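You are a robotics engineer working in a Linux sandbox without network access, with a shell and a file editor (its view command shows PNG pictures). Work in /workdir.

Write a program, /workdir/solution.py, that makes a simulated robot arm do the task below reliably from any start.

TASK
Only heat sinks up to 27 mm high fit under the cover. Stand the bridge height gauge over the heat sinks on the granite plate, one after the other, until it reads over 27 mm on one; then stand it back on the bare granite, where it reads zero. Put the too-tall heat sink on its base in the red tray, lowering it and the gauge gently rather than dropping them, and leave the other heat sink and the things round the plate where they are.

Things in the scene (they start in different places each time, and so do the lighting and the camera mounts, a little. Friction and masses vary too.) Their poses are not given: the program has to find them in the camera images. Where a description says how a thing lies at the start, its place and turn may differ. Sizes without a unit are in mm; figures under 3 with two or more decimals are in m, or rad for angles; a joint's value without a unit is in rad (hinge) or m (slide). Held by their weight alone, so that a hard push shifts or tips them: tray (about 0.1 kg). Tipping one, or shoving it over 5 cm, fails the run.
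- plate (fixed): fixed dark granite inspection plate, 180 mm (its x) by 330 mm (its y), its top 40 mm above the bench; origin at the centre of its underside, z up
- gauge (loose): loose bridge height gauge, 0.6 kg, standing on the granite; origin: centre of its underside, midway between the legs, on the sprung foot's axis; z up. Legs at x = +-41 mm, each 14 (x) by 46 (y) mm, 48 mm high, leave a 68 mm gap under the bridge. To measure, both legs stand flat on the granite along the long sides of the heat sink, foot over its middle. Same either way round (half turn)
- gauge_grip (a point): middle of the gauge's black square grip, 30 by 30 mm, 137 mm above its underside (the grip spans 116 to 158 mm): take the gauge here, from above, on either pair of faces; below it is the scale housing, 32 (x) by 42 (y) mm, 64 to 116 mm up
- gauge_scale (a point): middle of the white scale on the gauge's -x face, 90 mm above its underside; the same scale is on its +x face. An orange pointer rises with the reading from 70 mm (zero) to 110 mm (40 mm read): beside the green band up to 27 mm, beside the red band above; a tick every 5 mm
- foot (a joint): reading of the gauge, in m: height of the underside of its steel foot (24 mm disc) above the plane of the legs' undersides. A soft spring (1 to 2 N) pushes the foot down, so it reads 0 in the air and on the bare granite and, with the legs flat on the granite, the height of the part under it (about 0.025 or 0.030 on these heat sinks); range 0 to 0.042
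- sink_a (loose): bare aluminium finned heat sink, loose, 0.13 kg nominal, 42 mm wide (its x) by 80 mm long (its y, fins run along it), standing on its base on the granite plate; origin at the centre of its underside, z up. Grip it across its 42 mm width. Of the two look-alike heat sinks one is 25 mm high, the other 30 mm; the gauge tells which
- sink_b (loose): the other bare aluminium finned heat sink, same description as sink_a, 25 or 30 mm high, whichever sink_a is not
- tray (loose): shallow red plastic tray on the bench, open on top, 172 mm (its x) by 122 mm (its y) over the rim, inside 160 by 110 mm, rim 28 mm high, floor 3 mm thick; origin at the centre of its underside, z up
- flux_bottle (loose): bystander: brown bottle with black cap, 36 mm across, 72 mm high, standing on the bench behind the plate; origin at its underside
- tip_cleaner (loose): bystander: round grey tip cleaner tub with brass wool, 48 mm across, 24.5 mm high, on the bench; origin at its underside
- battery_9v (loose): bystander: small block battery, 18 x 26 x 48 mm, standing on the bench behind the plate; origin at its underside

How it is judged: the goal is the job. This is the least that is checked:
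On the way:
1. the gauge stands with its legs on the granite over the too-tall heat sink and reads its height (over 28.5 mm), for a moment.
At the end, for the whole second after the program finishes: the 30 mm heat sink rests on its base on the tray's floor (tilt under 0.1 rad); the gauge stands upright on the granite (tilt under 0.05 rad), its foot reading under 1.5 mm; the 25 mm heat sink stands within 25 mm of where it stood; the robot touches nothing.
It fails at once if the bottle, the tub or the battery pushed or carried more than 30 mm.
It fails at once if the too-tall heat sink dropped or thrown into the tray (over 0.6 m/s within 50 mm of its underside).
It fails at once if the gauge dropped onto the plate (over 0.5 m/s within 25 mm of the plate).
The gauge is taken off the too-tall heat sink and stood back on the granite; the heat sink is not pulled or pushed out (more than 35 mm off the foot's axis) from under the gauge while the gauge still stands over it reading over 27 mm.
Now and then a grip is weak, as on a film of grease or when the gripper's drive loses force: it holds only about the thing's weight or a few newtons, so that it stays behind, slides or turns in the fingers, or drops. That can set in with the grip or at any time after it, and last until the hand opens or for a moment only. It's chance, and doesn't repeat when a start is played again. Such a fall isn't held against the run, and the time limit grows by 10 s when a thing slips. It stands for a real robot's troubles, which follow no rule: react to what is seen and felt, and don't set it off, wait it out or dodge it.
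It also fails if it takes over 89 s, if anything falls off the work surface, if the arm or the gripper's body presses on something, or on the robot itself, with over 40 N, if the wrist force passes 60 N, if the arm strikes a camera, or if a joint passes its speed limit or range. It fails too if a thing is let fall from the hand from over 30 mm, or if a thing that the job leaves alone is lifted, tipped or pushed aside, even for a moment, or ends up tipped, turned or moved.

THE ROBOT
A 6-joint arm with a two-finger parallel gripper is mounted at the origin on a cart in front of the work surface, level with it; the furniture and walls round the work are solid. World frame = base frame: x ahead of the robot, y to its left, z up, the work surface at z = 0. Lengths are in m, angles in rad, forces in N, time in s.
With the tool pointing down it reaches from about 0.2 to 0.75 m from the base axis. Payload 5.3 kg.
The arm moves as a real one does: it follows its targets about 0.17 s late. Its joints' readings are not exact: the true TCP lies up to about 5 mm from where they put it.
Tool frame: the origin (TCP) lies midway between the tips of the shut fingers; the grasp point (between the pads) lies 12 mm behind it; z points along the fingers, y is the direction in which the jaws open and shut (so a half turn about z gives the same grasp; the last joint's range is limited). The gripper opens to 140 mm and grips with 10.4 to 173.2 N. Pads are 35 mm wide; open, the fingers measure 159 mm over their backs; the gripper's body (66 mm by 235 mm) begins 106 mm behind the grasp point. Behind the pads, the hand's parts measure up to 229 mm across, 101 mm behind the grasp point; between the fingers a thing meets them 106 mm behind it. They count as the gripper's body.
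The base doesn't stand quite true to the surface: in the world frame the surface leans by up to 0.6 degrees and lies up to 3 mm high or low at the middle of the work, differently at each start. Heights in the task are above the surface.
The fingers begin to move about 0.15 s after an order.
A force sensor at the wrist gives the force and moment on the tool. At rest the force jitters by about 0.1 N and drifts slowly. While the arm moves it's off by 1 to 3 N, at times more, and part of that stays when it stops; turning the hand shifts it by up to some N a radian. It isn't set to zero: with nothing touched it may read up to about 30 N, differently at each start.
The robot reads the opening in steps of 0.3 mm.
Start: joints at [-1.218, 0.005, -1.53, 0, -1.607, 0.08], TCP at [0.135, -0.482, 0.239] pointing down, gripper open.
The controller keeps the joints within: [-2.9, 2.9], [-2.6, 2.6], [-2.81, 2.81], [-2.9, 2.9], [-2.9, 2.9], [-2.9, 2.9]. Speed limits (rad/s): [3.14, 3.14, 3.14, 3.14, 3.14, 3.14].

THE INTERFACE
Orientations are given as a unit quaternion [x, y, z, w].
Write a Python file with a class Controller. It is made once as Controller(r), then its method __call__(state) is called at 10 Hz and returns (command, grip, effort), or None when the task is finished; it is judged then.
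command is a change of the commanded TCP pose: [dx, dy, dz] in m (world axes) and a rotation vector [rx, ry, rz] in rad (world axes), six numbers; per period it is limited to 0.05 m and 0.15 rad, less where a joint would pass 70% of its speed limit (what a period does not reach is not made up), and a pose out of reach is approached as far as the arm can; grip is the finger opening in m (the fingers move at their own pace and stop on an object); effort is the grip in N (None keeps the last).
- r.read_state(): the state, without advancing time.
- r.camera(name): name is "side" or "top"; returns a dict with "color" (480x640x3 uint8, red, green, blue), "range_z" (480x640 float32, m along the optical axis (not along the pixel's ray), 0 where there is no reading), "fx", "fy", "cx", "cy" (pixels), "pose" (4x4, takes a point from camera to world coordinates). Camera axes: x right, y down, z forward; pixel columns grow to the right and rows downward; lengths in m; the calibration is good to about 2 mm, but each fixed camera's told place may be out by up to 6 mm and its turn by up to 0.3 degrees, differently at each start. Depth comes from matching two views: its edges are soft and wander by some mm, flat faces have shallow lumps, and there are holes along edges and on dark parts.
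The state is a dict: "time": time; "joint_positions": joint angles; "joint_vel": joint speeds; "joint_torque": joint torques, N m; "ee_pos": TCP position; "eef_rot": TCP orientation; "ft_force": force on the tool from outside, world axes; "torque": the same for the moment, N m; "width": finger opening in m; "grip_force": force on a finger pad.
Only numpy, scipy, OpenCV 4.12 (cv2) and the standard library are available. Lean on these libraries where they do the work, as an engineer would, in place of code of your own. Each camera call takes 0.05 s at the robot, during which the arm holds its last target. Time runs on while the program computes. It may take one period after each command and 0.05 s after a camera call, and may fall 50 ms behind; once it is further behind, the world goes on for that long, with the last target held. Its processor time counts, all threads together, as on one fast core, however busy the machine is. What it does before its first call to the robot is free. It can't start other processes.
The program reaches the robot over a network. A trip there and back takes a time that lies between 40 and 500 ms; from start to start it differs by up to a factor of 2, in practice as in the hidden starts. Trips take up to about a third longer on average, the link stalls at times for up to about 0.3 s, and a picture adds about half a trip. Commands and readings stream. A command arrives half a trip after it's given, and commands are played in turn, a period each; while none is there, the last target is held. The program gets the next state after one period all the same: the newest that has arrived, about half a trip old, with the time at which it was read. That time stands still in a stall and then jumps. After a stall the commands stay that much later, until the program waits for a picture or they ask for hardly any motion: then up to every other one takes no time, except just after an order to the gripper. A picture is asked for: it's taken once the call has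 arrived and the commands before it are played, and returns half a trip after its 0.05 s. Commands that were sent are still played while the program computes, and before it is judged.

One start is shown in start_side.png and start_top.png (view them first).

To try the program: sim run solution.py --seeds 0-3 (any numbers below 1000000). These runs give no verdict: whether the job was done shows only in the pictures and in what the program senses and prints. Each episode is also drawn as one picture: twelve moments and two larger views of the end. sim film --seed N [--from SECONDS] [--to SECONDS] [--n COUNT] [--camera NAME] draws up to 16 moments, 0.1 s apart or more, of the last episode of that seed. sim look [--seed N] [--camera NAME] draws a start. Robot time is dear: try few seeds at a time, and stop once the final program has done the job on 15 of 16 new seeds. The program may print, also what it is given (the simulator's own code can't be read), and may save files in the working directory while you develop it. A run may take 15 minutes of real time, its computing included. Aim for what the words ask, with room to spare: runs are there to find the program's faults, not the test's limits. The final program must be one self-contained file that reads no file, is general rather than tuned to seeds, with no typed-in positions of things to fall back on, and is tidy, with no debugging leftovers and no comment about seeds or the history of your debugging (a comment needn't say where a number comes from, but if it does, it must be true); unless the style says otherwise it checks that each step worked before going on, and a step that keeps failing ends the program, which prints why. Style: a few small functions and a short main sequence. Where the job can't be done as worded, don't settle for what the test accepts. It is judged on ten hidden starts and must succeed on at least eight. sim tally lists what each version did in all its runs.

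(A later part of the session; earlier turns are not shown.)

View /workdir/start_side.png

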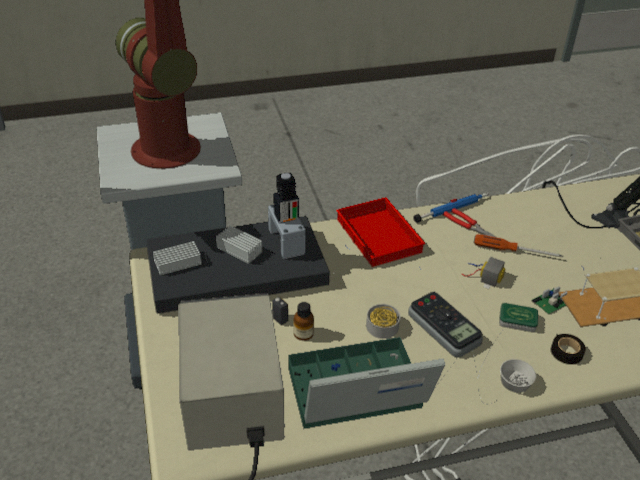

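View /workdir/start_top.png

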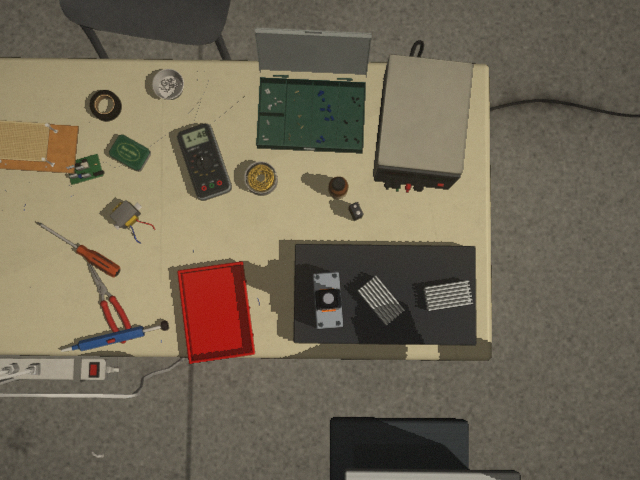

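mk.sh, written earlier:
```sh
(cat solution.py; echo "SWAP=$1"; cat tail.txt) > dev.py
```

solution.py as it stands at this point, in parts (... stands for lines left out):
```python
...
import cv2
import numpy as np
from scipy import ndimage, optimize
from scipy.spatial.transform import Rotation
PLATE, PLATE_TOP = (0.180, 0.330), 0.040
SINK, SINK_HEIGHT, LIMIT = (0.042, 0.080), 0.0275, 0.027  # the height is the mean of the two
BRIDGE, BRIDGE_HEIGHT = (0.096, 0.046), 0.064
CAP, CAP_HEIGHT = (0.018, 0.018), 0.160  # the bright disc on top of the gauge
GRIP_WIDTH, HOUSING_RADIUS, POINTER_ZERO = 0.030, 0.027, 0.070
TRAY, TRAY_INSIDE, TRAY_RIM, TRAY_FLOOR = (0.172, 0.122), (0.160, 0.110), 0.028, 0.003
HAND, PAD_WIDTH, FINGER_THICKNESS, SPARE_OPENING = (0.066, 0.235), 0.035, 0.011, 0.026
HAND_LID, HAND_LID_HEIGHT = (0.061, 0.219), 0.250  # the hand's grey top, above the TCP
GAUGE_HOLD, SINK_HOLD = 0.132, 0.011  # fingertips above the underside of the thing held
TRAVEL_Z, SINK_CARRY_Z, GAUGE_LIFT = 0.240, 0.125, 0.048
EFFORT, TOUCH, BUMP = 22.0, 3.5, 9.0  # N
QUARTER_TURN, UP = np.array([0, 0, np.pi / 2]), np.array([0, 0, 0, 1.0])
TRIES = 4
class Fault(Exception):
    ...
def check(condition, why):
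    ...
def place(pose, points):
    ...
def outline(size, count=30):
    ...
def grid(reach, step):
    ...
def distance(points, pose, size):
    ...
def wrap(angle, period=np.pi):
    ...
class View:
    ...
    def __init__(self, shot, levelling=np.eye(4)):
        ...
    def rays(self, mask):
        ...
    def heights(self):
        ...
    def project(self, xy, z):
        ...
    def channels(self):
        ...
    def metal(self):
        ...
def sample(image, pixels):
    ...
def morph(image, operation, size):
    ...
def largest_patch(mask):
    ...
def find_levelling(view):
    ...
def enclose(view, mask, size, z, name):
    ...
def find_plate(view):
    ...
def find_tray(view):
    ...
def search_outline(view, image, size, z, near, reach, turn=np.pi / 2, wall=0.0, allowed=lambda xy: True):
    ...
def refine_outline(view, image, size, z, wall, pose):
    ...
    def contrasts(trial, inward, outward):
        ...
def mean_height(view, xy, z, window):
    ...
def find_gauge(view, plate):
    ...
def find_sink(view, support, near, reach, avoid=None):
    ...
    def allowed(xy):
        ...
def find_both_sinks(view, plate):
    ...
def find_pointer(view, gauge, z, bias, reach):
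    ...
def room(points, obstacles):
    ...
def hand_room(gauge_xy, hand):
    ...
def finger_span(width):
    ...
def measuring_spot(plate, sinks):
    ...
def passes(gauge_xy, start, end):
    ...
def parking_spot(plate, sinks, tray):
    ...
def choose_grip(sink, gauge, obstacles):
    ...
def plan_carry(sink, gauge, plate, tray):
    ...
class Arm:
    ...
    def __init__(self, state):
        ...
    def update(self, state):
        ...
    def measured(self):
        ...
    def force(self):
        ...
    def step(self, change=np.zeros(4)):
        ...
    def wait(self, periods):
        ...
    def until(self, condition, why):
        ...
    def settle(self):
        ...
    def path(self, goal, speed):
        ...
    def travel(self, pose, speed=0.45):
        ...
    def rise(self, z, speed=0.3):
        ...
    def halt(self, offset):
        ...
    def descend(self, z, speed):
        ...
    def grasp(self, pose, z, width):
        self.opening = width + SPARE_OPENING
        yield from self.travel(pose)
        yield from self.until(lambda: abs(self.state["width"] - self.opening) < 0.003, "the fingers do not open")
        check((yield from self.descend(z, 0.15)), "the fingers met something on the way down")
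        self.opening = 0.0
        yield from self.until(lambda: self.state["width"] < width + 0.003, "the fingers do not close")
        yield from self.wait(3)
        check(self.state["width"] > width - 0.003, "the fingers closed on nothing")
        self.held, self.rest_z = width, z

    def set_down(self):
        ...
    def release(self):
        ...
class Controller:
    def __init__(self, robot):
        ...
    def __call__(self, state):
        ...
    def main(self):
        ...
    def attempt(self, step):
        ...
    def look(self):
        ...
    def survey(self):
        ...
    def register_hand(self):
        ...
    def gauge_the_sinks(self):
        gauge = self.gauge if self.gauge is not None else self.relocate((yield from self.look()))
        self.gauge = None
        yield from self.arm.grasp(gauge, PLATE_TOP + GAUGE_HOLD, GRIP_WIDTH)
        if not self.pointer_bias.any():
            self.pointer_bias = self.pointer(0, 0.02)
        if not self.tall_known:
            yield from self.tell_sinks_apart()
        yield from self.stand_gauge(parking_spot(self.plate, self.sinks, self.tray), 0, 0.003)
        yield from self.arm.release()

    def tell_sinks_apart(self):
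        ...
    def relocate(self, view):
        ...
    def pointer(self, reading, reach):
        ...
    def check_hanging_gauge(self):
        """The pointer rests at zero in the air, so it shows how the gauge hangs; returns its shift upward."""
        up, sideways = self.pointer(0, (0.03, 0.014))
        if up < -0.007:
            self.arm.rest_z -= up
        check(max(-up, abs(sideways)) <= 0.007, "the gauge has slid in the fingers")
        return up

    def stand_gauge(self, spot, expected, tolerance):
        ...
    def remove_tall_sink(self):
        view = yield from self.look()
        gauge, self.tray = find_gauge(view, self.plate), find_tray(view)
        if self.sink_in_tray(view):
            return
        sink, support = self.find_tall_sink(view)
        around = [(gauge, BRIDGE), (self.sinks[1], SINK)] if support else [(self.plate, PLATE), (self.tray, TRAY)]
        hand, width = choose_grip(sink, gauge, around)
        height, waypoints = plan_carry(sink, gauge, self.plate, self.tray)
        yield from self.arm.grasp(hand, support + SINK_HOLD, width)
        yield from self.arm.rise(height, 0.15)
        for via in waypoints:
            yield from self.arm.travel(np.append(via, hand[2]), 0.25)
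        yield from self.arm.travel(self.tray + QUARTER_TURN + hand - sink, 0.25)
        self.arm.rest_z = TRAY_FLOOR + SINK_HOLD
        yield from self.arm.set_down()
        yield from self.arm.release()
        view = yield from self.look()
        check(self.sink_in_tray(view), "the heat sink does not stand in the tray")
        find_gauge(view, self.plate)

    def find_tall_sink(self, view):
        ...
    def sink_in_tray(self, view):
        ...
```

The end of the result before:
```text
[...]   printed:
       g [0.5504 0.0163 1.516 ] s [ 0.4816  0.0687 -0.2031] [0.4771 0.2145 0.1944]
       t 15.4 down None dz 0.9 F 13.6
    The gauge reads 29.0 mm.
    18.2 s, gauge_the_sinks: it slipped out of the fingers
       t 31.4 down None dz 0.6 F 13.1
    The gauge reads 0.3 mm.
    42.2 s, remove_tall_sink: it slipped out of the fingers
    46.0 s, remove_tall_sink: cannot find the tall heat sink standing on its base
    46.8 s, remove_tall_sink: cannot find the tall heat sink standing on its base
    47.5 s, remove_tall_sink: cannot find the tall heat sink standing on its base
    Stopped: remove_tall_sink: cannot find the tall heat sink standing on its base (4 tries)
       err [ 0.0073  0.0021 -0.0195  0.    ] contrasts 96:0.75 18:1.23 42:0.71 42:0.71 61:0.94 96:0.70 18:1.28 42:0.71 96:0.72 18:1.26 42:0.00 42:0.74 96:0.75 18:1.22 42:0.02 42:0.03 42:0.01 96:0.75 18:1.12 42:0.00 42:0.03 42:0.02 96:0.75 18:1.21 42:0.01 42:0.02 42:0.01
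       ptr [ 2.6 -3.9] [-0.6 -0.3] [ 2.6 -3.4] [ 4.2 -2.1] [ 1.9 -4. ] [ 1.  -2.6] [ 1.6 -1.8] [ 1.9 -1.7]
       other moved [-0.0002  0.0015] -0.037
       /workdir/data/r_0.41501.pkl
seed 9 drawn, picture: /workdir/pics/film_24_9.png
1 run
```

```bash
cd /workdir; sim film --seed 9 --from 41 --to 43.2 --n 12; sim film --seed 5 --from 47 --to 52 --n 12; sim tally
python3 - <<'E'
import pickle,cv2,numpy as np
p,log,pt=pickle.load(open('data/r_0.40792.pkl','rb'))
for st,t,op,h in log:
    if 49.5<st['time']<51.6 : print('%.2f'%st['time'],t.round(3),round(st['ee_pos'][2]*1000,1),st['ft_force'].round(1),round(st['width'],4),round(st['grip_force'],1))
T=[x[2]['color'] for x in p if x[0]=='top'][2:5]+[x[2]['color'] for x in pickle.load(open('data/r_0.41501.pkl','rb'))[0] if x[0]=='top'][2:5]
o=[cv2.resize(c[170:380,150:520,::-1],None,fx=1.75,fy=1.75,interpolation=cv2.INTER_CUBIC) for c in T]
cv2.imwrite('a.png',np.vstack([np.hstack(o[:3]),np.hstack(o[3:])]))
E
```

View /workdir/a.png

View /workdir/pics/film_24_9.png

```text
picture: /workdir/pics/part_0_9.png
picture: /workdir/pics/part_1_5.png
version 1, grab.py: 8 runs, on seeds 0-7; peak wrist force 0 N, highest fall 0 mm, largest shift of a thing to be left alone 0 mm
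version 2, ex.py: 2 runs, on seeds 1-2; peak wrist force 17 N, highest fall 0 mm, largest shift of a thing to be left alone 0 mm
version 3, dev.py: 4 runs, on seeds 0-3; peak wrist force 16 N, highest fall 0 mm, largest shift of a thing to be left alone 0 mm
version 4, dev.py: 6 runs, on seeds 3-8; peak wrist force 15 N, highest fall 0 mm, largest shift of a thing to be left alone 0 mm
version 5, dev.py: 2 runs, on seeds 0,8; peak wrist force 14 N, highest fall 0 mm, largest shift of a thing to be left alone 0 mm
version 6, dev.py: 2 runs, on seeds 5,9; peak wrist force 17 N, highest fall 51 mm, largest shift of a thing to be left alone 2 mm
The program as it stands hasn't run.
49.60 [0.543 0.012 1.54  0.051] 51.9 [  4.6 -24.2  -4.1] 0.0681 0.0
49.70 [0.543 0.012 1.54  0.051] 51.7 [  4.6 -24.   -4. ] 0.0681 0.0
49.80 [0.543 0.012 1.54  0.051] 51.6 [  4.5 -24.   -3.7] 0.0681 0.0
49.90 [0.543 0.012 1.54  0.051] 51.5 [  4.4 -24.1  -4. ] 0.0538 0.0
50.00 [0.543 0.012 1.54  0.051] 51.5 [  4.6 -24.2  -2.6] 0.0419 22.0
50.10 [0.543 0.012 1.54  0.051] 51.5 [  4.4 -24.2  -2.9] 0.0419 22.0
50.19 [0.543 0.012 1.54  0.051] 51.5 [  4.1 -24.   -3.2] 0.0419 6.7
50.30 [0.543 0.012 1.54  0.051] 51.5 [  4.1 -24.   -3. ] 0.0419 6.5
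50.40 [0.543 0.012 1.54  0.054] 51.5 [  3.9 -24.   -3.1] 0.0419 6.5
50.50 [0.543 0.012 1.54  0.063] 51.6 [  3.9 -24.   -3.2] 0.0419 6.5
50.59 [0.543 0.012 1.54  0.074] 51.5 [  6.  -23.8  -3.9] 0.0419 6.5
50.70 [0.543 0.012 1.54  0.088] 54.9 [  3.8 -23.5  -6.7] 0.0419 6.5
50.80 [0.543 0.012 1.54  0.102] 66.1 [  4.7 -23.9  -4.8] 0.0416 5.9
50.90 [0.543 0.012 1.54  0.113] 81.1 [  5.  -24.7  -3.7] 0.0064 0.0
51.00 [0.543 0.012 1.54  0.128] 96.1 [  5.  -23.9  -3.4] 0.0008 0.0
51.10 [0.543 0.012 1.54  0.128] 110.1 [  4.  -23.8  -4. ] 0.0005 0.0
51.20 [0.543 0.012 1.54  0.128] 122.3 [  4.4 -24.4  -2.4] 0.0146 0.0
51.30 [0.543 0.012 1.54  0.128] 127.2 [  4.6 -24.   -2.8] 0.0427 0.0
51.41 [0.543 0.012 1.54  0.128] 128.3 [  4.5 -23.9  -4.1] 0.0649 0.0
51.50 [0.543 0.012 1.54  0.128] 128.5 [  4.4 -23.9  -4.3] 0.0676 0.0
```

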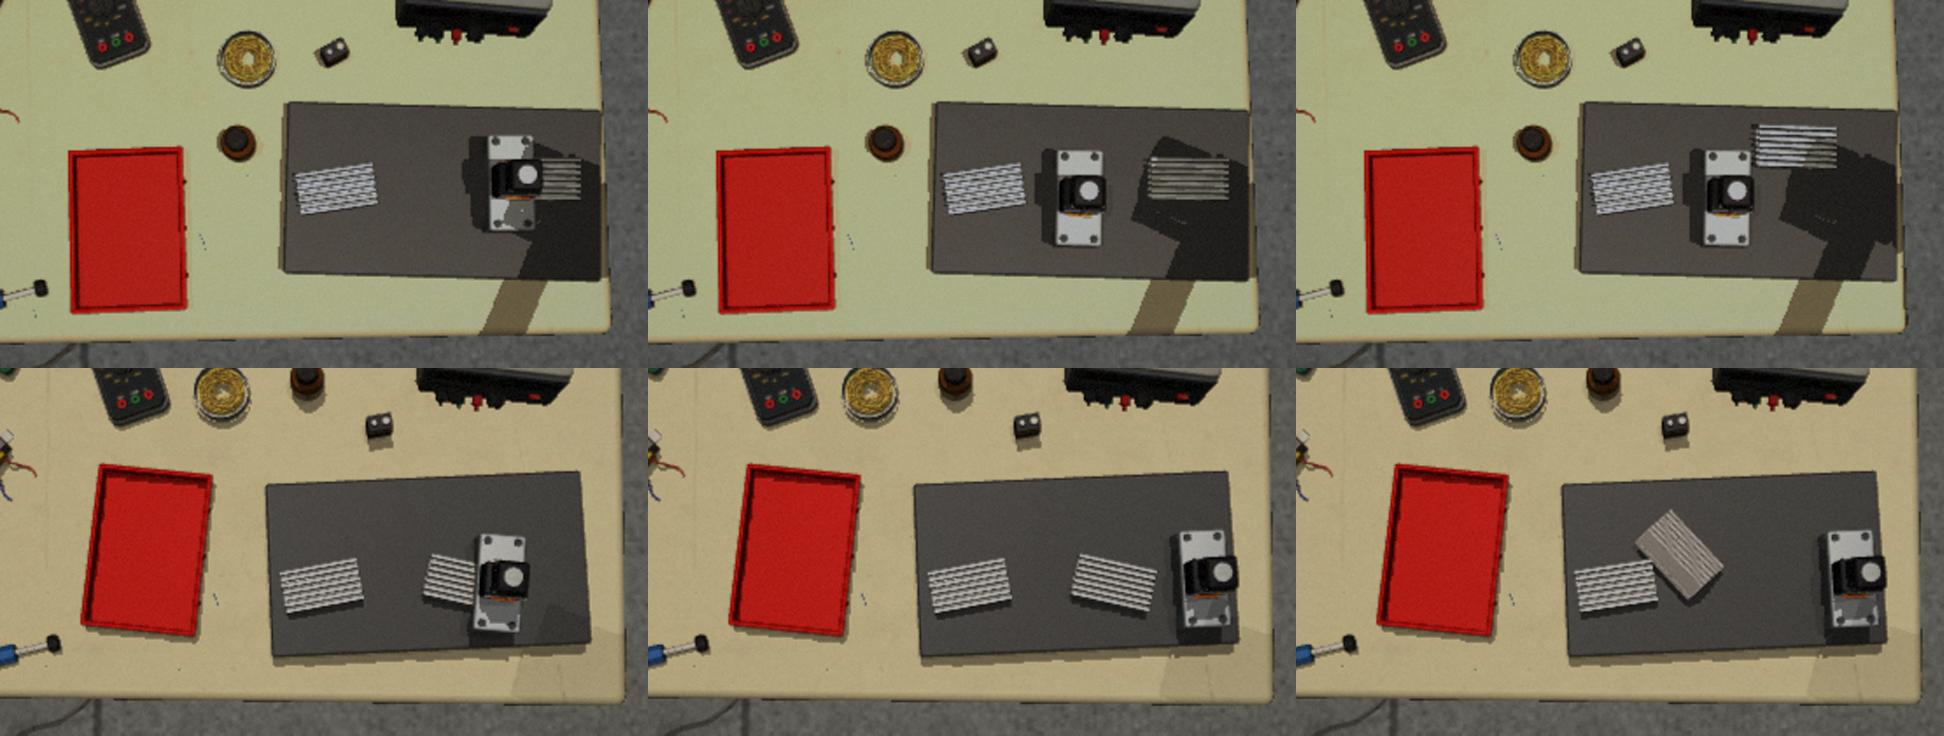

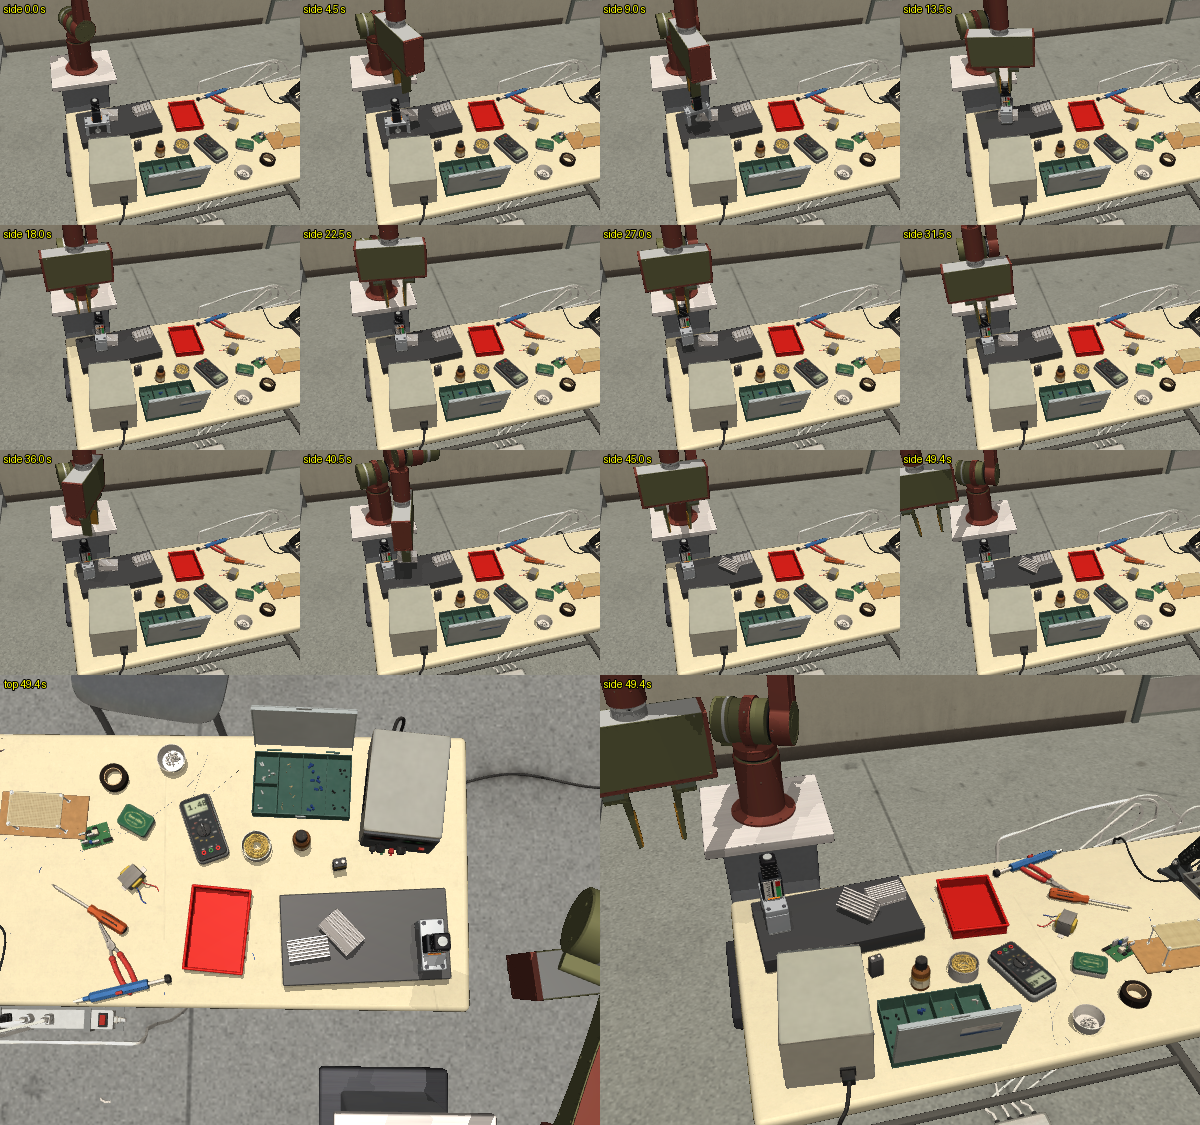

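```bash
cd /workdir; sed -n '1,8p' ed.py > ed2.py; cat >> ed2.py <<'E'
rep('''        self.held, self.rest_z = width, z
''','''        self.check_grip()
        self.held, self.rest_z = width, z

    def check_grip(self):
        check(self.state["grip_force"] > EFFORT / 2, "the gripper has lost force")
''')
rep('''        check(max(-up, abs(sideways)) <= 0.007, "the gauge has slid in the fingers")
''','''        check(max(-up, abs(sideways)) <= 0.007, "the gauge has slid in the fingers")
        self.arm.check_grip()
''')
rep('''        yield from self.arm.rise(height, 0.15)
''','''        yield from self.arm.rise(height, 0.15)
        self.arm.check_grip()
''')
rep('''        gauge = self.gauge if self.gauge is not None else self.relocate((yield from self.look()))
        self.gauge = None
''','''        """Take the gauge, find the tall heat sink with it and stand it back on the bare granite."""
        gauge = self.gauge if self.gauge is not None else self.relocate((yield from self.look()))
        self.gauge = None  # another try has to look for it afresh
''')
open('solution.py','w').write(s)
E
python3 ed2.py; sed -n '/^class Arm/,$p' solution.py; wc -l solution.py; sim run solution.py --seeds 100-105
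```

```text
class Arm:
    """Motions with the tool pointing down. Each is a generator of commands, one per period."""

    def __init__(self, state):
        self.state, self.fresh = state, True
        self.target = self.measured()  # (x, y, yaw, z) as the joints tell it
        self.error = np.zeros(4)  # where the top camera sees the hand, less where the joints put it
        self.opening = state["width"]
        self.held = None  # width of the thing in the fingers
        self.rest_z = None  # height of the TCP at which that thing should touch down

    def update(self, state):
        self.state, self.fresh = state, state["time"] > self.state["time"]

    def measured(self):
        x_axis = Rotation.from_quat(self.state["eef_rot"]).apply([1, 0, 0])
        return np.insert(self.state["ee_pos"], 2, np.arctan2(x_axis[1], x_axis[0]))

    def force(self):
        return self.state["ft_force"][2]

    def step(self, change=np.zeros(4)):
        self.target = self.target + change
        yield [change[0], change[1], change[3], 0, 0, change[2]], self.opening, EFFORT
        if self.held and self.state["width"] < self.held - 0.008:
            self.opening, self.held = self.held + SPARE_OPENING, None
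            yield from self.step(0.015 * UP)  # keeps the empty fingers off what they have lost
            raise Fault("it slipped out of the fingers")

    def wait(self, periods):
        for _ in range(periods):
            yield from self.step()

    def until(self, condition, why):
        for _ in range(30):
            if condition():
                return
            yield from self.step()
        raise Fault(why)

    def settle(self):
        yield from self.until(lambda: np.linalg.norm((self.measured() - self.target)[[0, 1, 3]]) < 0.003
                              and abs(self.state["joint_vel"]).max() < 0.015, "the arm does not reach its target")

    def path(self, goal, speed):
        """The steps of a smooth straight move."""
        way = goal - self.target
        length = np.linalg.norm(way[[0, 1, 3]])
        seconds = max(1.5 * length / speed, 1.2 * abs(way[2]), np.sqrt(5 * length), 0.1)
        share = np.linspace(0, 1, 1 + int(np.ceil(10 * seconds)))
        return np.diff(share ** 2 * (3 - 2 * share))[:, None] * way

    def travel(self, pose, speed=0.45):
        """Move level to a pose, by the nearer half turn that the last joint allows."""
        x, y, yaw = pose - self.error[:3]
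        yaws = self.target[2] + wrap(yaw - self.target[2]) + np.array([0, np.pi, -np.pi])
        yaw = yaws[abs(yaws - np.arctan2(y, x)) < 2.7][0]
        for change in self.path(np.array([x, y, yaw, self.target[3]]), speed):
            yield from self.step(change)
        yield from self.settle()

    def rise(self, z, speed=0.3):
        for change in self.path(np.append(self.target[:3], z), speed):
            yield from self.step(change)

    def halt(self, offset):
        """Hold at this height above where the arm now is."""
        yield from self.step((self.measured()[3] + offset - self.target[3]) * UP)
        yield from self.wait(4)

    def descend(self, z, speed):
        """Go down to z; returns False if it met something on the way."""
        free = self.force()
        for change in [*self.path(np.append(self.target[:3], z), speed), *np.zeros((3, 4))]:
            yield from self.until(lambda: self.fresh, "no readings from the robot")
            yield from self.step(change)
            if self.force() - free > BUMP:
                yield from self.halt(0.002)
                return False
        return True

    def grasp(self, pose, z, width):
        self.opening = width + SPARE_OPENING
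        yield from self.travel(pose)
        yield from self.until(lambda: abs(self.state["width"] - self.opening) < 0.003, "the fingers do not open")
        check((yield from self.descend(z, 0.15)), "the fingers met something on the way down")
        self.opening = 0.0
        yield from self.until(lambda: self.state["width"] < width + 0.003, "the fingers do not close")
        yield from self.wait(3)
        check(self.state["width"] > width - 0.003, "the fingers closed on nothing")
        self.check_grip()
        self.held, self.rest_z = width, z

    def check_grip(self):
        check(self.state["grip_force"] > EFFORT / 2, "the gripper has lost force")

    def set_down(self):
        """Lower the thing held until it is felt to touch, slowly enough at the end to react if it drops."""
        if self.target[3] > self.rest_z + 0.055:
            yield from self.descend(self.rest_z + 0.035, 0.12)
        free = self.force()
        while self.force() - free < TOUCH:
            while self.force() - free < TOUCH:
                check(self.target[3] > max(self.rest_z - 0.05, -0.005), "nothing felt under the thing held")
                stride = 0.0015 if self.target[3] > self.rest_z + 0.007 else 0.0005
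                yield from self.step(-stride * self.fresh * UP)
            yield from self.halt(-0.0013)

    def release(self):
        """Open the fingers and draw them up."""
        self.opening, self.held = self.opening or max(self.state["width"], GRIP_WIDTH) + 0.02, None
        yield from self.until(lambda: self.state["width"] > self.opening - 0.003, "the fingers do not open")
        yield from self.rise(TRAVEL_Z)


# ---------------------------------------------------------------- the job

class Controller:
    def __init__(self, robot):
        self.robot, self.arm = robot, Arm(robot.read_state())
        self.levelling = self.plate = self.tray = self.gauge = None
        self.pointer_bias = np.zeros(2)  # the side camera's error, taken at the first grip
        self.sinks, self.tall_known = [], False  # once it is known, the tall heat sink is the first
        self.commands = self.main()

    def __call__(self, state):
        self.arm.update(state)
        return next(self.commands, None)

    def main(self):
        try:
            for step in (self.survey, self.register_hand, self.gauge_the_sinks, self.remove_tall_sink):
                yield from self.attempt(step)
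            print("Done: the tall heat sink is in the tray and the gauge stands on the granite.")
        except Fault as fault:
            print(f"Stopped: {fault}")

    def attempt(self, step):
        """Run a step; after a fault, put down what is held and start the step again."""
        for _ in range(TRIES):
            try:
                return (yield from step())
            except Fault as fault:
                why = f"{step.__name__}: {fault}"
                print(f"{self.arm.state['time']:.1f} s, {why}")
            try:
                if self.arm.held:
                    yield from self.arm.rise(self.arm.target[3] + 0.003)
                    yield from self.arm.wait(4)
                    yield from self.arm.set_down()
            except Fault as fault:
                print(f"while putting it down: {fault}")
            yield from self.arm.release()
        raise Fault(f"{why} ({TRIES} tries)")

    def look(self):
        """A top view with the arm beyond the end of the plate that is away from the tray."""
        away = -np.sign(self.tray[1] - self.plate[1])
        yield from self.arm.travel(np.append(place(self.plate, (-0.08, 0.3 * away)), self.arm.target[2]))
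        return View(self.robot.camera("top"), self.levelling)

    def survey(self):
        shot = self.robot.camera("top")
        self.levelling = find_levelling(View(shot))
        view = View(shot, self.levelling)
        self.plate, self.tray = find_plate(view), find_tray(view)
        self.gauge, self.sinks = find_gauge(view, self.plate), find_both_sinks(view, self.plate)
        yield from self.arm.rise(TRAVEL_Z)

    def register_hand(self):
        """Show the hand to the top camera, turned so that the wrist hides neither end of it."""
        yield from self.arm.travel(np.append(self.plate[:2], np.arctan2(self.plate[1], self.plate[0]) - 0.9))
        view, told = View(self.robot.camera("top"), self.levelling), self.arm.measured()
        seen, contrast = search_outline(view, view.metal(), HAND_LID, told[3] + HAND_LID_HEIGHT, told[:3], 0.018, turn=0)
        check(contrast > 0.15, "cannot make out the hand")
        self.arm.error[:3] = seen - told[:3]

    def gauge_the_sinks(self):
        """Take the gauge, find the tall heat sink with it and stand it back on the bare granite."""
        gauge = self.gauge if self.gauge is not None else self.relocate((yield from self.look()))
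        self.gauge = None  # another try has to look for it afresh
        yield from self.arm.grasp(gauge, PLATE_TOP + GAUGE_HOLD, GRIP_WIDTH)
        if not self.pointer_bias.any():
            self.pointer_bias = self.pointer(0, 0.02)
        if not self.tall_known:
            yield from self.tell_sinks_apart()
        yield from self.stand_gauge(parking_spot(self.plate, self.sinks, self.tray), 0, 0.003)
        yield from self.arm.release()

    def tell_sinks_apart(self):
        """Measure the heat sinks in turn until one is over the limit; a close call is measured twice."""
        for _ in range(2):
            spot = measuring_spot(self.plate, self.sinks)
            height = yield from self.stand_gauge(spot, SINK_HEIGHT, 0.005)
            if abs(height - LIMIT) < 0.001:
                spot[:2] = place(spot, (0, 0.0015))
                height = (height + (yield from self.stand_gauge(spot, SINK_HEIGHT, 0.005))) / 2
            if height > LIMIT:
                self.tall_known = True
                return
            self.sinks.reverse()
        raise Fault("neither heat sink reads over the limit")

    def relocate(self, view):
        """Update the heat sinks that the gauge does not cover, and return the gauge's pose."""
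        gauge = find_gauge(view, self.plate)
        for i, sink in enumerate(self.sinks):
            seen = find_sink(view, PLATE_TOP, sink, 0.02) if distance(sink[:2], gauge, BRIDGE) > 0.02 else None
            self.sinks[i] = sink if seen is None else seen
        return gauge

    def pointer(self, reading, reach):
        """How far (up, sideways) the pointer is from where this reading and a firm grip would put it."""
        view = View(self.robot.camera("side"))
        self.arm.update(self.robot.read_state())
        hand = self.arm.measured() + self.arm.error
        return find_pointer(view, hand[:3], hand[3] - GAUGE_HOLD + POINTER_ZERO + reading, self.pointer_bias, reach)

    def check_hanging_gauge(self):
        """The pointer rests at zero in the air, so it shows how the gauge hangs; returns its shift upward."""
        up, sideways = self.pointer(0, (0.03, 0.014))
        if up < -0.007:
            self.arm.rest_z -= up
        check(max(-up, abs(sideways)) <= 0.007, "the gauge has slid in the fingers")
        self.arm.check_grip()
        return up

    def stand_gauge(self, spot, expected, tolerance):
        """Carry the gauge to a spot and stand it there; the reading is the pointer's rise from its zero in the air."""
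        yield from self.arm.rise(self.arm.rest_z + GAUGE_LIFT, 0.1)
        yield from self.arm.settle()
        self.check_hanging_gauge()
        yield from self.arm.travel(spot, 0.15)
        zero = self.check_hanging_gauge()
        yield from self.arm.set_down()
        check(abs(self.arm.measured()[3] - self.arm.rest_z) < 0.005, "the gauge touched down at the wrong height")
        reading = expected + self.pointer(expected, (0.016, 0.011))[0] - zero
        print(f"The gauge reads {1000 * reading:.1f} mm.")
        check(abs(reading - expected) < tolerance, "the reading is not plausible")
        return reading

    def remove_tall_sink(self):
        view = yield from self.look()
        gauge, self.tray = find_gauge(view, self.plate), find_tray(view)
        if self.sink_in_tray(view):
            return
        sink, support = self.find_tall_sink(view)
        around = [(gauge, BRIDGE), (self.sinks[1], SINK)] if support else [(self.plate, PLATE), (self.tray, TRAY)]
        hand, width = choose_grip(sink, gauge, around)
        height, waypoints = plan_carry(sink, gauge, self.plate, self.tray)
        yield from self.arm.grasp(hand, support + SINK_HOLD, width)
        yield from self.arm.rise(height, 0.15)
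        self.arm.check_grip()
        for via in waypoints:
            yield from self.arm.travel(np.append(via, hand[2]), 0.25)
        yield from self.arm.travel(self.tray + QUARTER_TURN + hand - sink, 0.25)
        self.arm.rest_z = TRAY_FLOOR + SINK_HOLD
        yield from self.arm.set_down()
        yield from self.arm.release()
        view = yield from self.look()
        check(self.sink_in_tray(view), "the heat sink does not stand in the tray")
        find_gauge(view, self.plate)

    def find_tall_sink(self, view):
        """Pose of the tall heat sink and the height it stands at: on the plate or, after a fall, the bench."""
        between = np.append((self.plate + self.tray)[:2] / 2, self.plate[2])
        for support, near in ((PLATE_TOP, self.plate), (0.0, between)):
            sink = find_sink(view, support, near, np.divide(PLATE, 2), avoid=self.sinks[1])
            if sink is not None:
                return sink, support
        raise Fault("cannot find the tall heat sink standing on its base")

    def sink_in_tray(self, view):
        sink = find_sink(view, TRAY_FLOOR, self.tray, np.divide(TRAY_INSIDE, 2))
        return sink is not None and distance(place(sink, outline(SINK)), self.tray, TRAY_INSIDE).max() < 0.003
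575 solution.py
seed 100: ran (46.75 s, 0.79 s of it while the program computed)
  peaks (forces smoothed over 0.04 s; joint_speed as a share of its limit): {'wrist_N': 9.93, 'joint_speed': 0.37}
  printed:
    The gauge reads 28.9 mm.
    The gauge reads -0.2 mm.
    Done: the tall heat sink is in the tray and the gauge stands on the granite.
seed 101: ran (47.58 s, 0.82 s of it while the program computed)
  peaks (forces smoothed over 0.04 s; joint_speed as a share of its limit): {'wrist_N': 13.53, 'joint_speed': 0.4}
  printed:
    The gauge reads 30.2 mm.
    The gauge reads -0.2 mm.
    Done: the tall heat sink is in the tray and the gauge stands on the granite.
seed 102: ran (53.4 s, 0.78 s of it while the program computed)
  peaks (forces smoothed over 0.04 s; joint_speed as a share of its limit): {'wrist_N': 15.64, 'joint_speed': 0.46}
  printed:
    The gauge reads 24.9 mm.
    The gauge reads 28.7 mm.
    The gauge reads 0.5 mm.
    Done: the tall heat sink is in the tray and the gauge stands on the granite.
seed 103: ran (45.45 s, 0.82 s of it while the program computed)
  peaks (forces smoothed over 0.04 s; joint_speed as a share of its limit): {'wrist_N': 11.21, 'joint_speed': 0.46}
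  printed:
    The gauge reads 30.0 mm.
    The gauge reads 0.3 mm.
    Done: the tall heat sink is in the tray and the gauge stands on the granite.
seed 104: ran (44.38 s, 0.8 s of it while the program computed)
  peaks (forces smoothed over 0.04 s; joint_speed as a share of its limit): {'wrist_N': 9.59, 'joint_speed': 0.49}
  printed:
    The gauge reads 29.8 mm.
    The gauge reads -0.0 mm.
    Done: the tall heat sink is in the tray and the gauge stands on the granite.
seed 105: ran (58.05 s, 1.07 s of it while the program computed)
  peaks (forces smoothed over 0.04 s; joint_speed as a share of its limit): {'wrist_N': 16.91, 'joint_speed': 0.54}
  printed:
    The gauge reads 30.2 mm.
    The gauge reads 0.1 mm.
    33.9 s, remove_tall_sink: the gripper has lost force
    Done: the tall heat sink is in the tray and the gauge stands on the granite.
seed 100 drawn, picture: /workdir/pics/film_30_100.png
seed 101 drawn, picture: /workdir/pics/film_30_101.png
seed 102 drawn, picture: /workdir/pics/film_30_102.png
seed 103 drawn, picture: /workdir/pics/film_30_103.png
seed 104 drawn, picture: /workdir/pics/film_30_104.png
seed 105 drawn, picture: /workdir/pics/film_30_105.png
6 run
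```

```bash
cd /workdir; sim run solution.py --seeds 106-110 | grep -v drawn; sim run solution.py --seeds 111-115 | grep -v drawn; sim tally | tail -2
python3 - <<'E'
import cv2,glob,numpy as np
o=[]
for s in range(100,116):
    im=cv2.imread(glob.glob(f'pics/film_*_{s}.png')[0])[675+130:675+360,130:490]
    im=cv2.resize(im,None,fx=1.35,fy=1.35,interpolation=cv2.INTER_CUBIC); cv2.putText(im,str(s),(5,22),0,.7,(255,0,0),2); o.append(im)
cv2.imwrite('a.png',np.vstack([np.hstack(o[i*4:i*4+4]) for i in range(4)]))
E
```

View /workdir/a.png

```text
seed 106: ran (55.05 s, 0.68 s of it while the program computed)
  peaks (forces smoothed over 0.04 s; joint_speed as a share of its limit): {'wrist_N': 9.29, 'joint_speed': 0.37}
  printed:
    The gauge reads 24.6 mm.
    The gauge reads 30.1 mm.
    The gauge reads 0.4 mm.
    Done: the tall heat sink is in the tray and the gauge stands on the granite.
seed 107: ran (20.81 s, 0.55 s of it while the program computed)
  peaks (forces smoothed over 0.04 s; joint_speed as a share of its limit): {'wrist_N': 28.43, 'joint_speed': 0.44}
  printed:
    13.8 s, gauge_the_sinks: the gauge touched down at the wrong height
    18.2 s, gauge_the_sinks: the gauge is not upright
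    18.7 s, gauge_the_sinks: the gauge is not upright
    19.1 s, gauge_the_sinks: the gauge is not upright
    Stopped: gauge_the_sinks: the gauge is not upright (4 tries)
seed 108: ran (46.0 s, 0.68 s of it while the program computed)
  peaks (forces smoothed over 0.04 s; joint_speed as a share of its limit): {'wrist_N': 10.31, 'joint_speed': 0.45}
  printed:
    The gauge reads 29.1 mm.
    The gauge reads -0.1 mm.
    Done: the tall heat sink is in the tray and the gauge stands on the granite.
seed 109: ran (56.22 s, 0.74 s of it while the program computed)
  peaks (forces smoothed over 0.04 s; joint_speed as a share of its limit): {'wrist_N': 12.49, 'joint_speed': 0.58}
  printed:
    The gauge reads 24.1 mm.
    The gauge reads 29.8 mm.
    The gauge reads -0.4 mm.
    Done: the tall heat sink is in the tray and the gauge stands on the granite.
seed 110: ran (45.98 s, 0.73 s of it while the program computed)
  peaks (forces smoothed over 0.04 s; joint_speed as a share of its limit): {'wrist_N': 15.24, 'joint_speed': 0.44}
  printed:
    The gauge reads 28.6 mm.
    The gauge reads 1.3 mm.
    Done: the tall heat sink is in the tray and the gauge stands on the granite.
5 run
seed 111: ran (49.59 s, 0.84 s of it while the program computed)
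  peaks (forces smoothed over 0.04 s; joint_speed as a share of its limit): {'wrist_N': 9.78, 'joint_speed': 0.38}
  printed:
    The gauge reads 30.1 mm.
    The gauge reads -0.7 mm.
    Done: the tall heat sink is in the tray and the gauge stands on the granite.
seed 112: ran (45.46 s, 0.71 s of it while the program computed)
  peaks (forces smoothed over 0.04 s; joint_speed as a share of its limit): {'wrist_N': 13.4, 'joint_speed': 0.39}
  printed:
    The gauge reads 29.0 mm.
    The gauge reads -0.2 mm.
    Done: the tall heat sink is in the tray and the gauge stands on the granite.
seed 113: ran (51.88 s, 0.73 s of it while the program computed)
  peaks (forces smoothed over 0.04 s; joint_speed as a share of its limit): {'wrist_N': 17.41, 'joint_speed': 0.37}
  printed:
    The gauge reads 29.1 mm.
    The gauge reads -0.0 mm.
    Done: the tall heat sink is in the tray and the gauge stands on the granite.
seed 114: ran (48.94 s, 0.73 s of it while the program computed)
  peaks (forces smoothed over 0.04 s; joint_speed as a share of its limit): {'wrist_N': 12.93, 'joint_speed': 0.37}
  printed:
    The gauge reads 29.9 mm.
    The gauge reads 0.7 mm.
    Done: the tall heat sink is in the tray and the gauge stands on the granite.
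seed 115: ran (48.8 s, 0.62 s of it while the program computed)
  peaks (forces smoothed over 0.04 s; joint_speed as a share of its limit): {'wrist_N': 12.91, 'joint_speed': 0.43}
  printed:
    The gauge reads 29.1 mm.
    The gauge reads 0.3 mm.
    Done: the tall heat sink is in the tray and the gauge stands on the granite.
5 run
version 6, dev.py: 2 runs, on seeds 5,9; peak wrist force 17 N, highest fall 51 mm, largest shift of a thing to be left alone 2 mm
version 7, solution.py as it stands: 16 runs, on seeds 100-115; peak wrist force 28 N, highest fall 1 mm, largest shift of a thing to be left alone 0 mm
```

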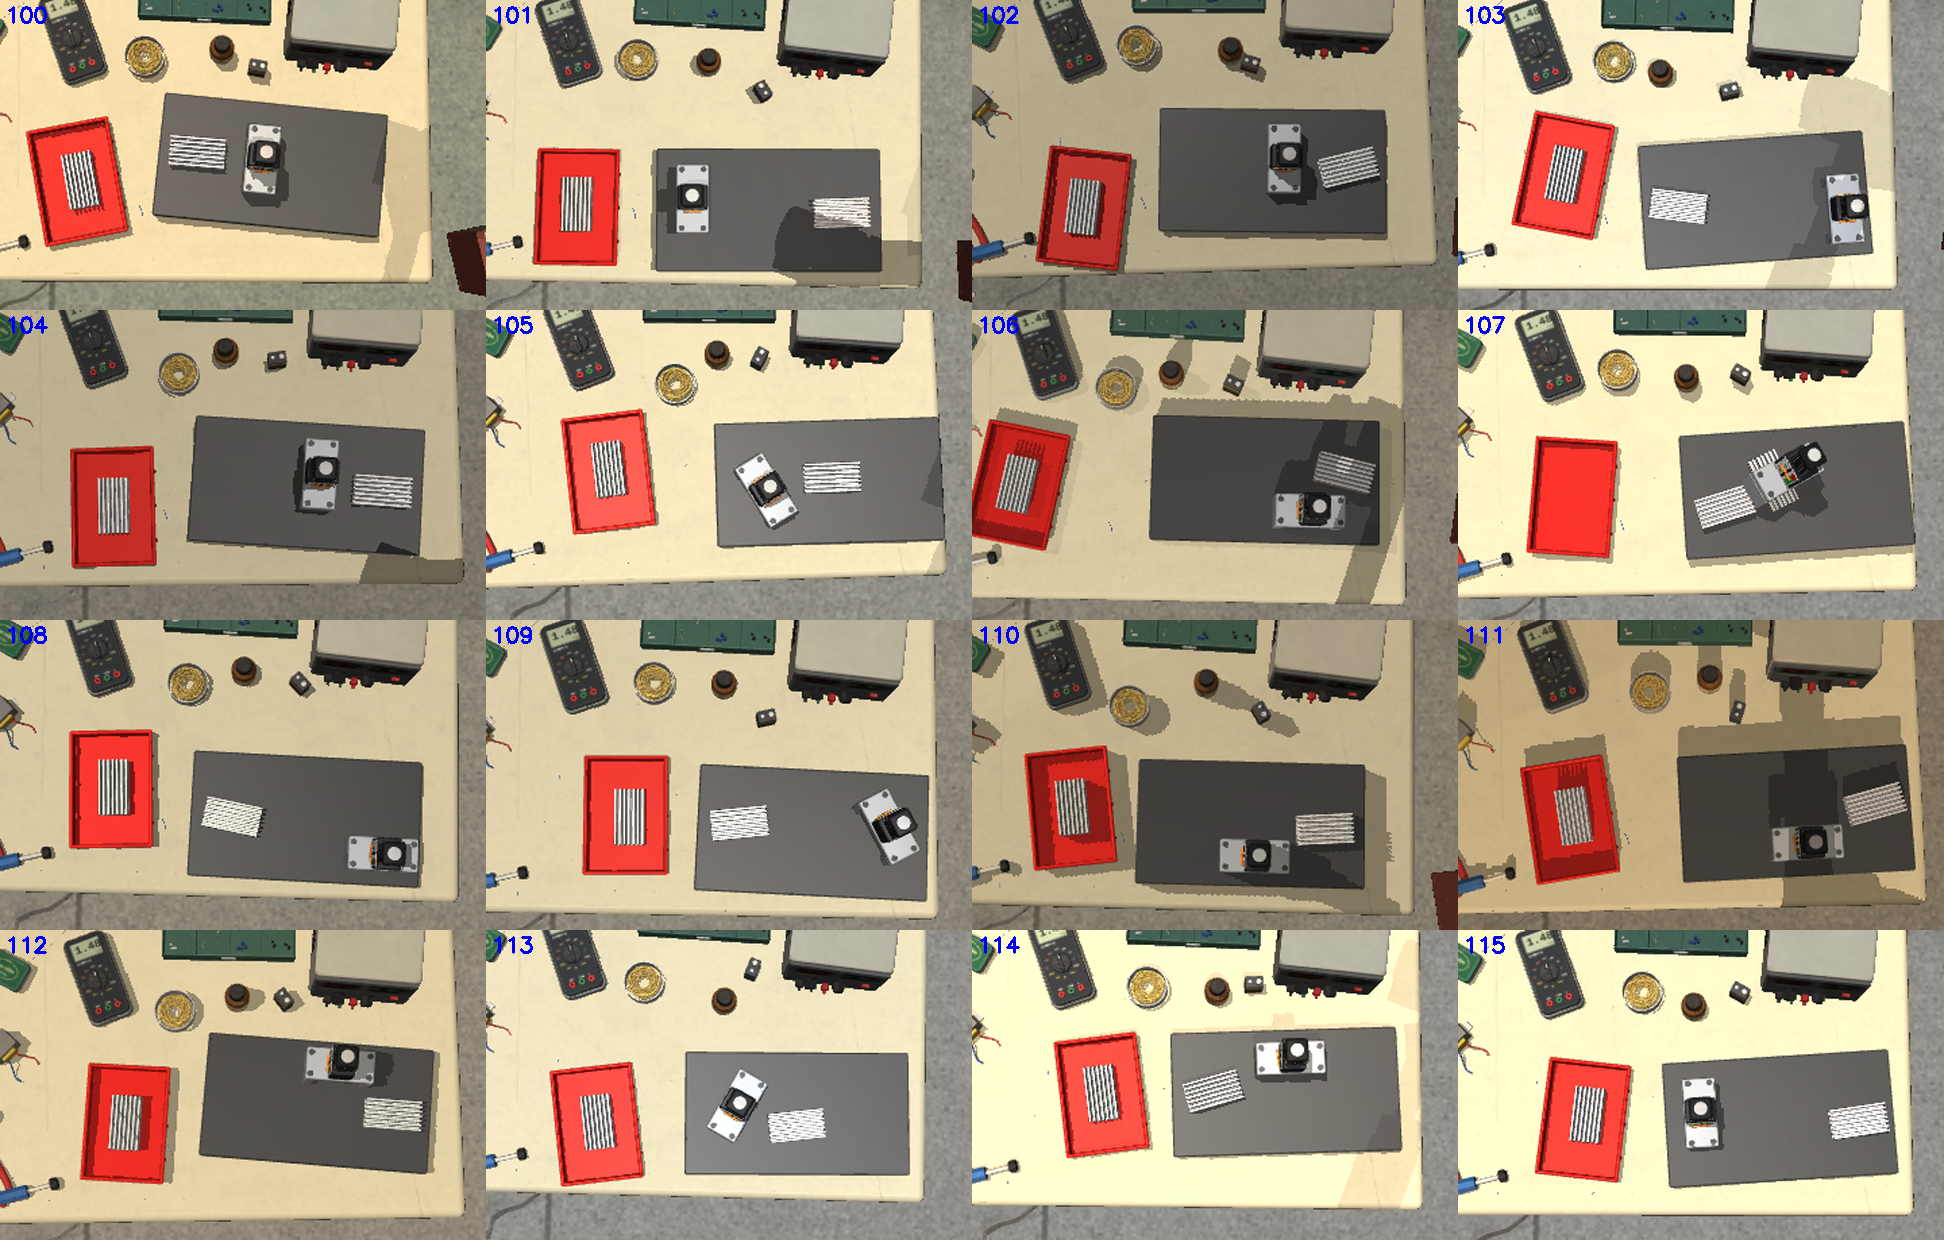

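```bash
cd /workdir; sim look --seed 107 --camera top; sim film --seed 107 --from 10.5 --to 16.5 --n 12; ls -t pics | head -3; cp pics/$(ls -t pics | head -1) b.png; cp pics/$(ls -t pics | sed -n 2p) a.png
```

View /workdir/a.png

View /workdir/b.png

```text
picture: /workdir/pics/look_1.png
picture: /workdir/pics/part_2_107.png
part_2_107.png
look_1.png
film_40_115.png
```

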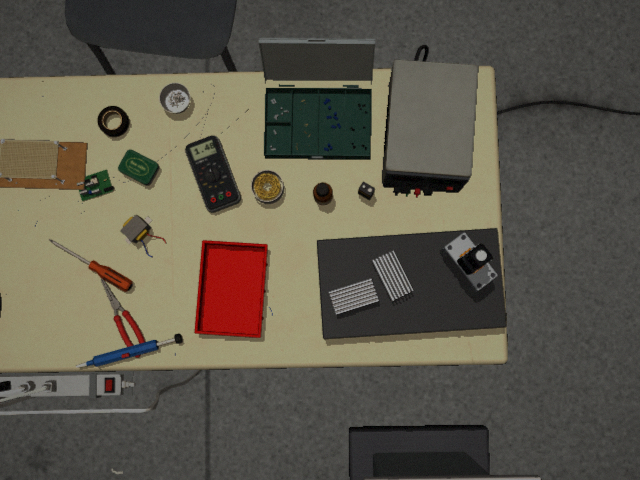

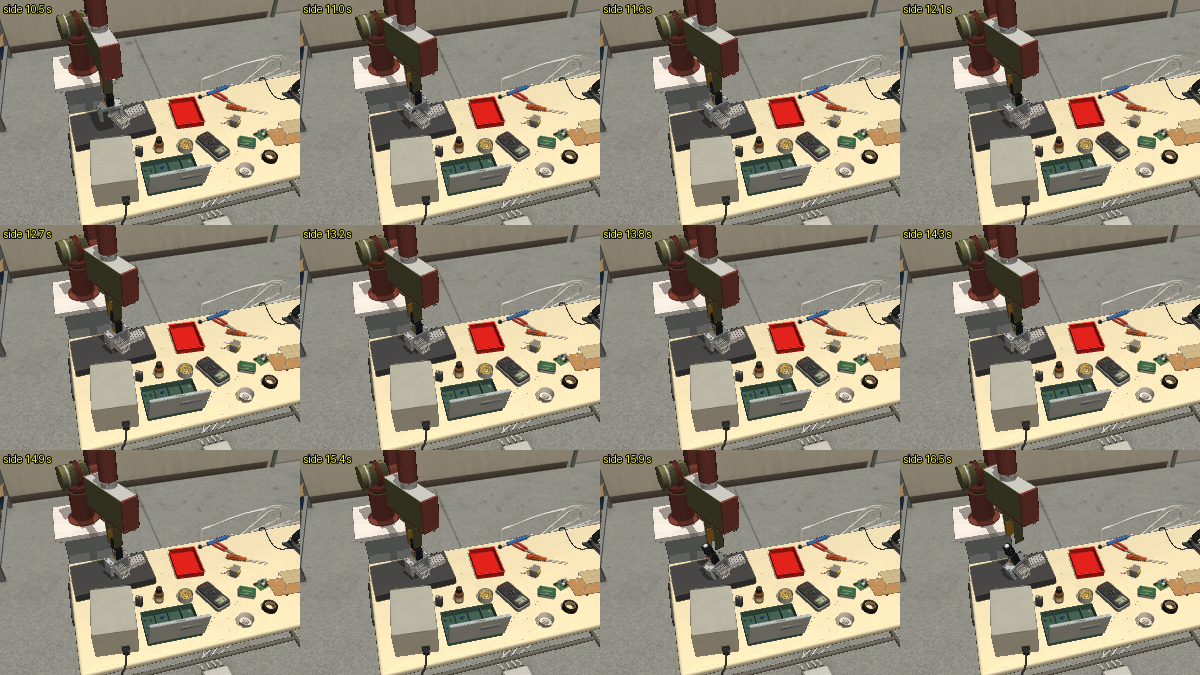

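```bash
cd /workdir; python3 - <<'E'
import cv2,numpy as np,re
from scipy.spatial.distance import cdist
g=cv2.imread('pics/look_1.png',0)[245:322,324:420]
m=cv2.morphologyEx((g>90).astype('u1'),cv2.MORPH_CLOSE,np.ones((3,3)))
C=sorted(cv2.findContours(m,0,1)[0],key=cv2.contourArea)[-2:]
R=[cv2.minAreaRect(c) for c in C]; k=80/np.mean([max(r[1]) for r in R])
P=[np.linspace(cv2.boxPoints(r),np.roll(cv2.boxPoints(r),1,0),50).reshape(-1,2) for r in R]
print('gap mm',cdist(*P).min()*k)
s=open('solution.py').read()
print('unused',[n for n in set(re.findall(r'\b[A-Z_]{3,}\b',s))|set(re.findall(r'def (\w+)',s)) if len(re.findall(r'\b%s\b'%n,s))<2], re.findall(r'seed|open\(|pickle',s))
E
mkdir -p scratch; mv data a.png b.png *.txt mk.sh $(ls *.py | grep -v '^solution.py$') scratch/; rm -rf __pycache__; ls; sim tally | tail -1
```

```text
gap mm 15.486195712958382
unused ['__call__', 'MORPH_DILATE', 'MORPH_CLOSE'] []
pics
scratch
solution.py
start_side.png
start_top.png
version 7, solution.py as it stands: 16 runs, on seeds 100-115; peak wrist force 28 N, highest fall 1 mm, largest shift of a thing to be left alone 0 mm
```

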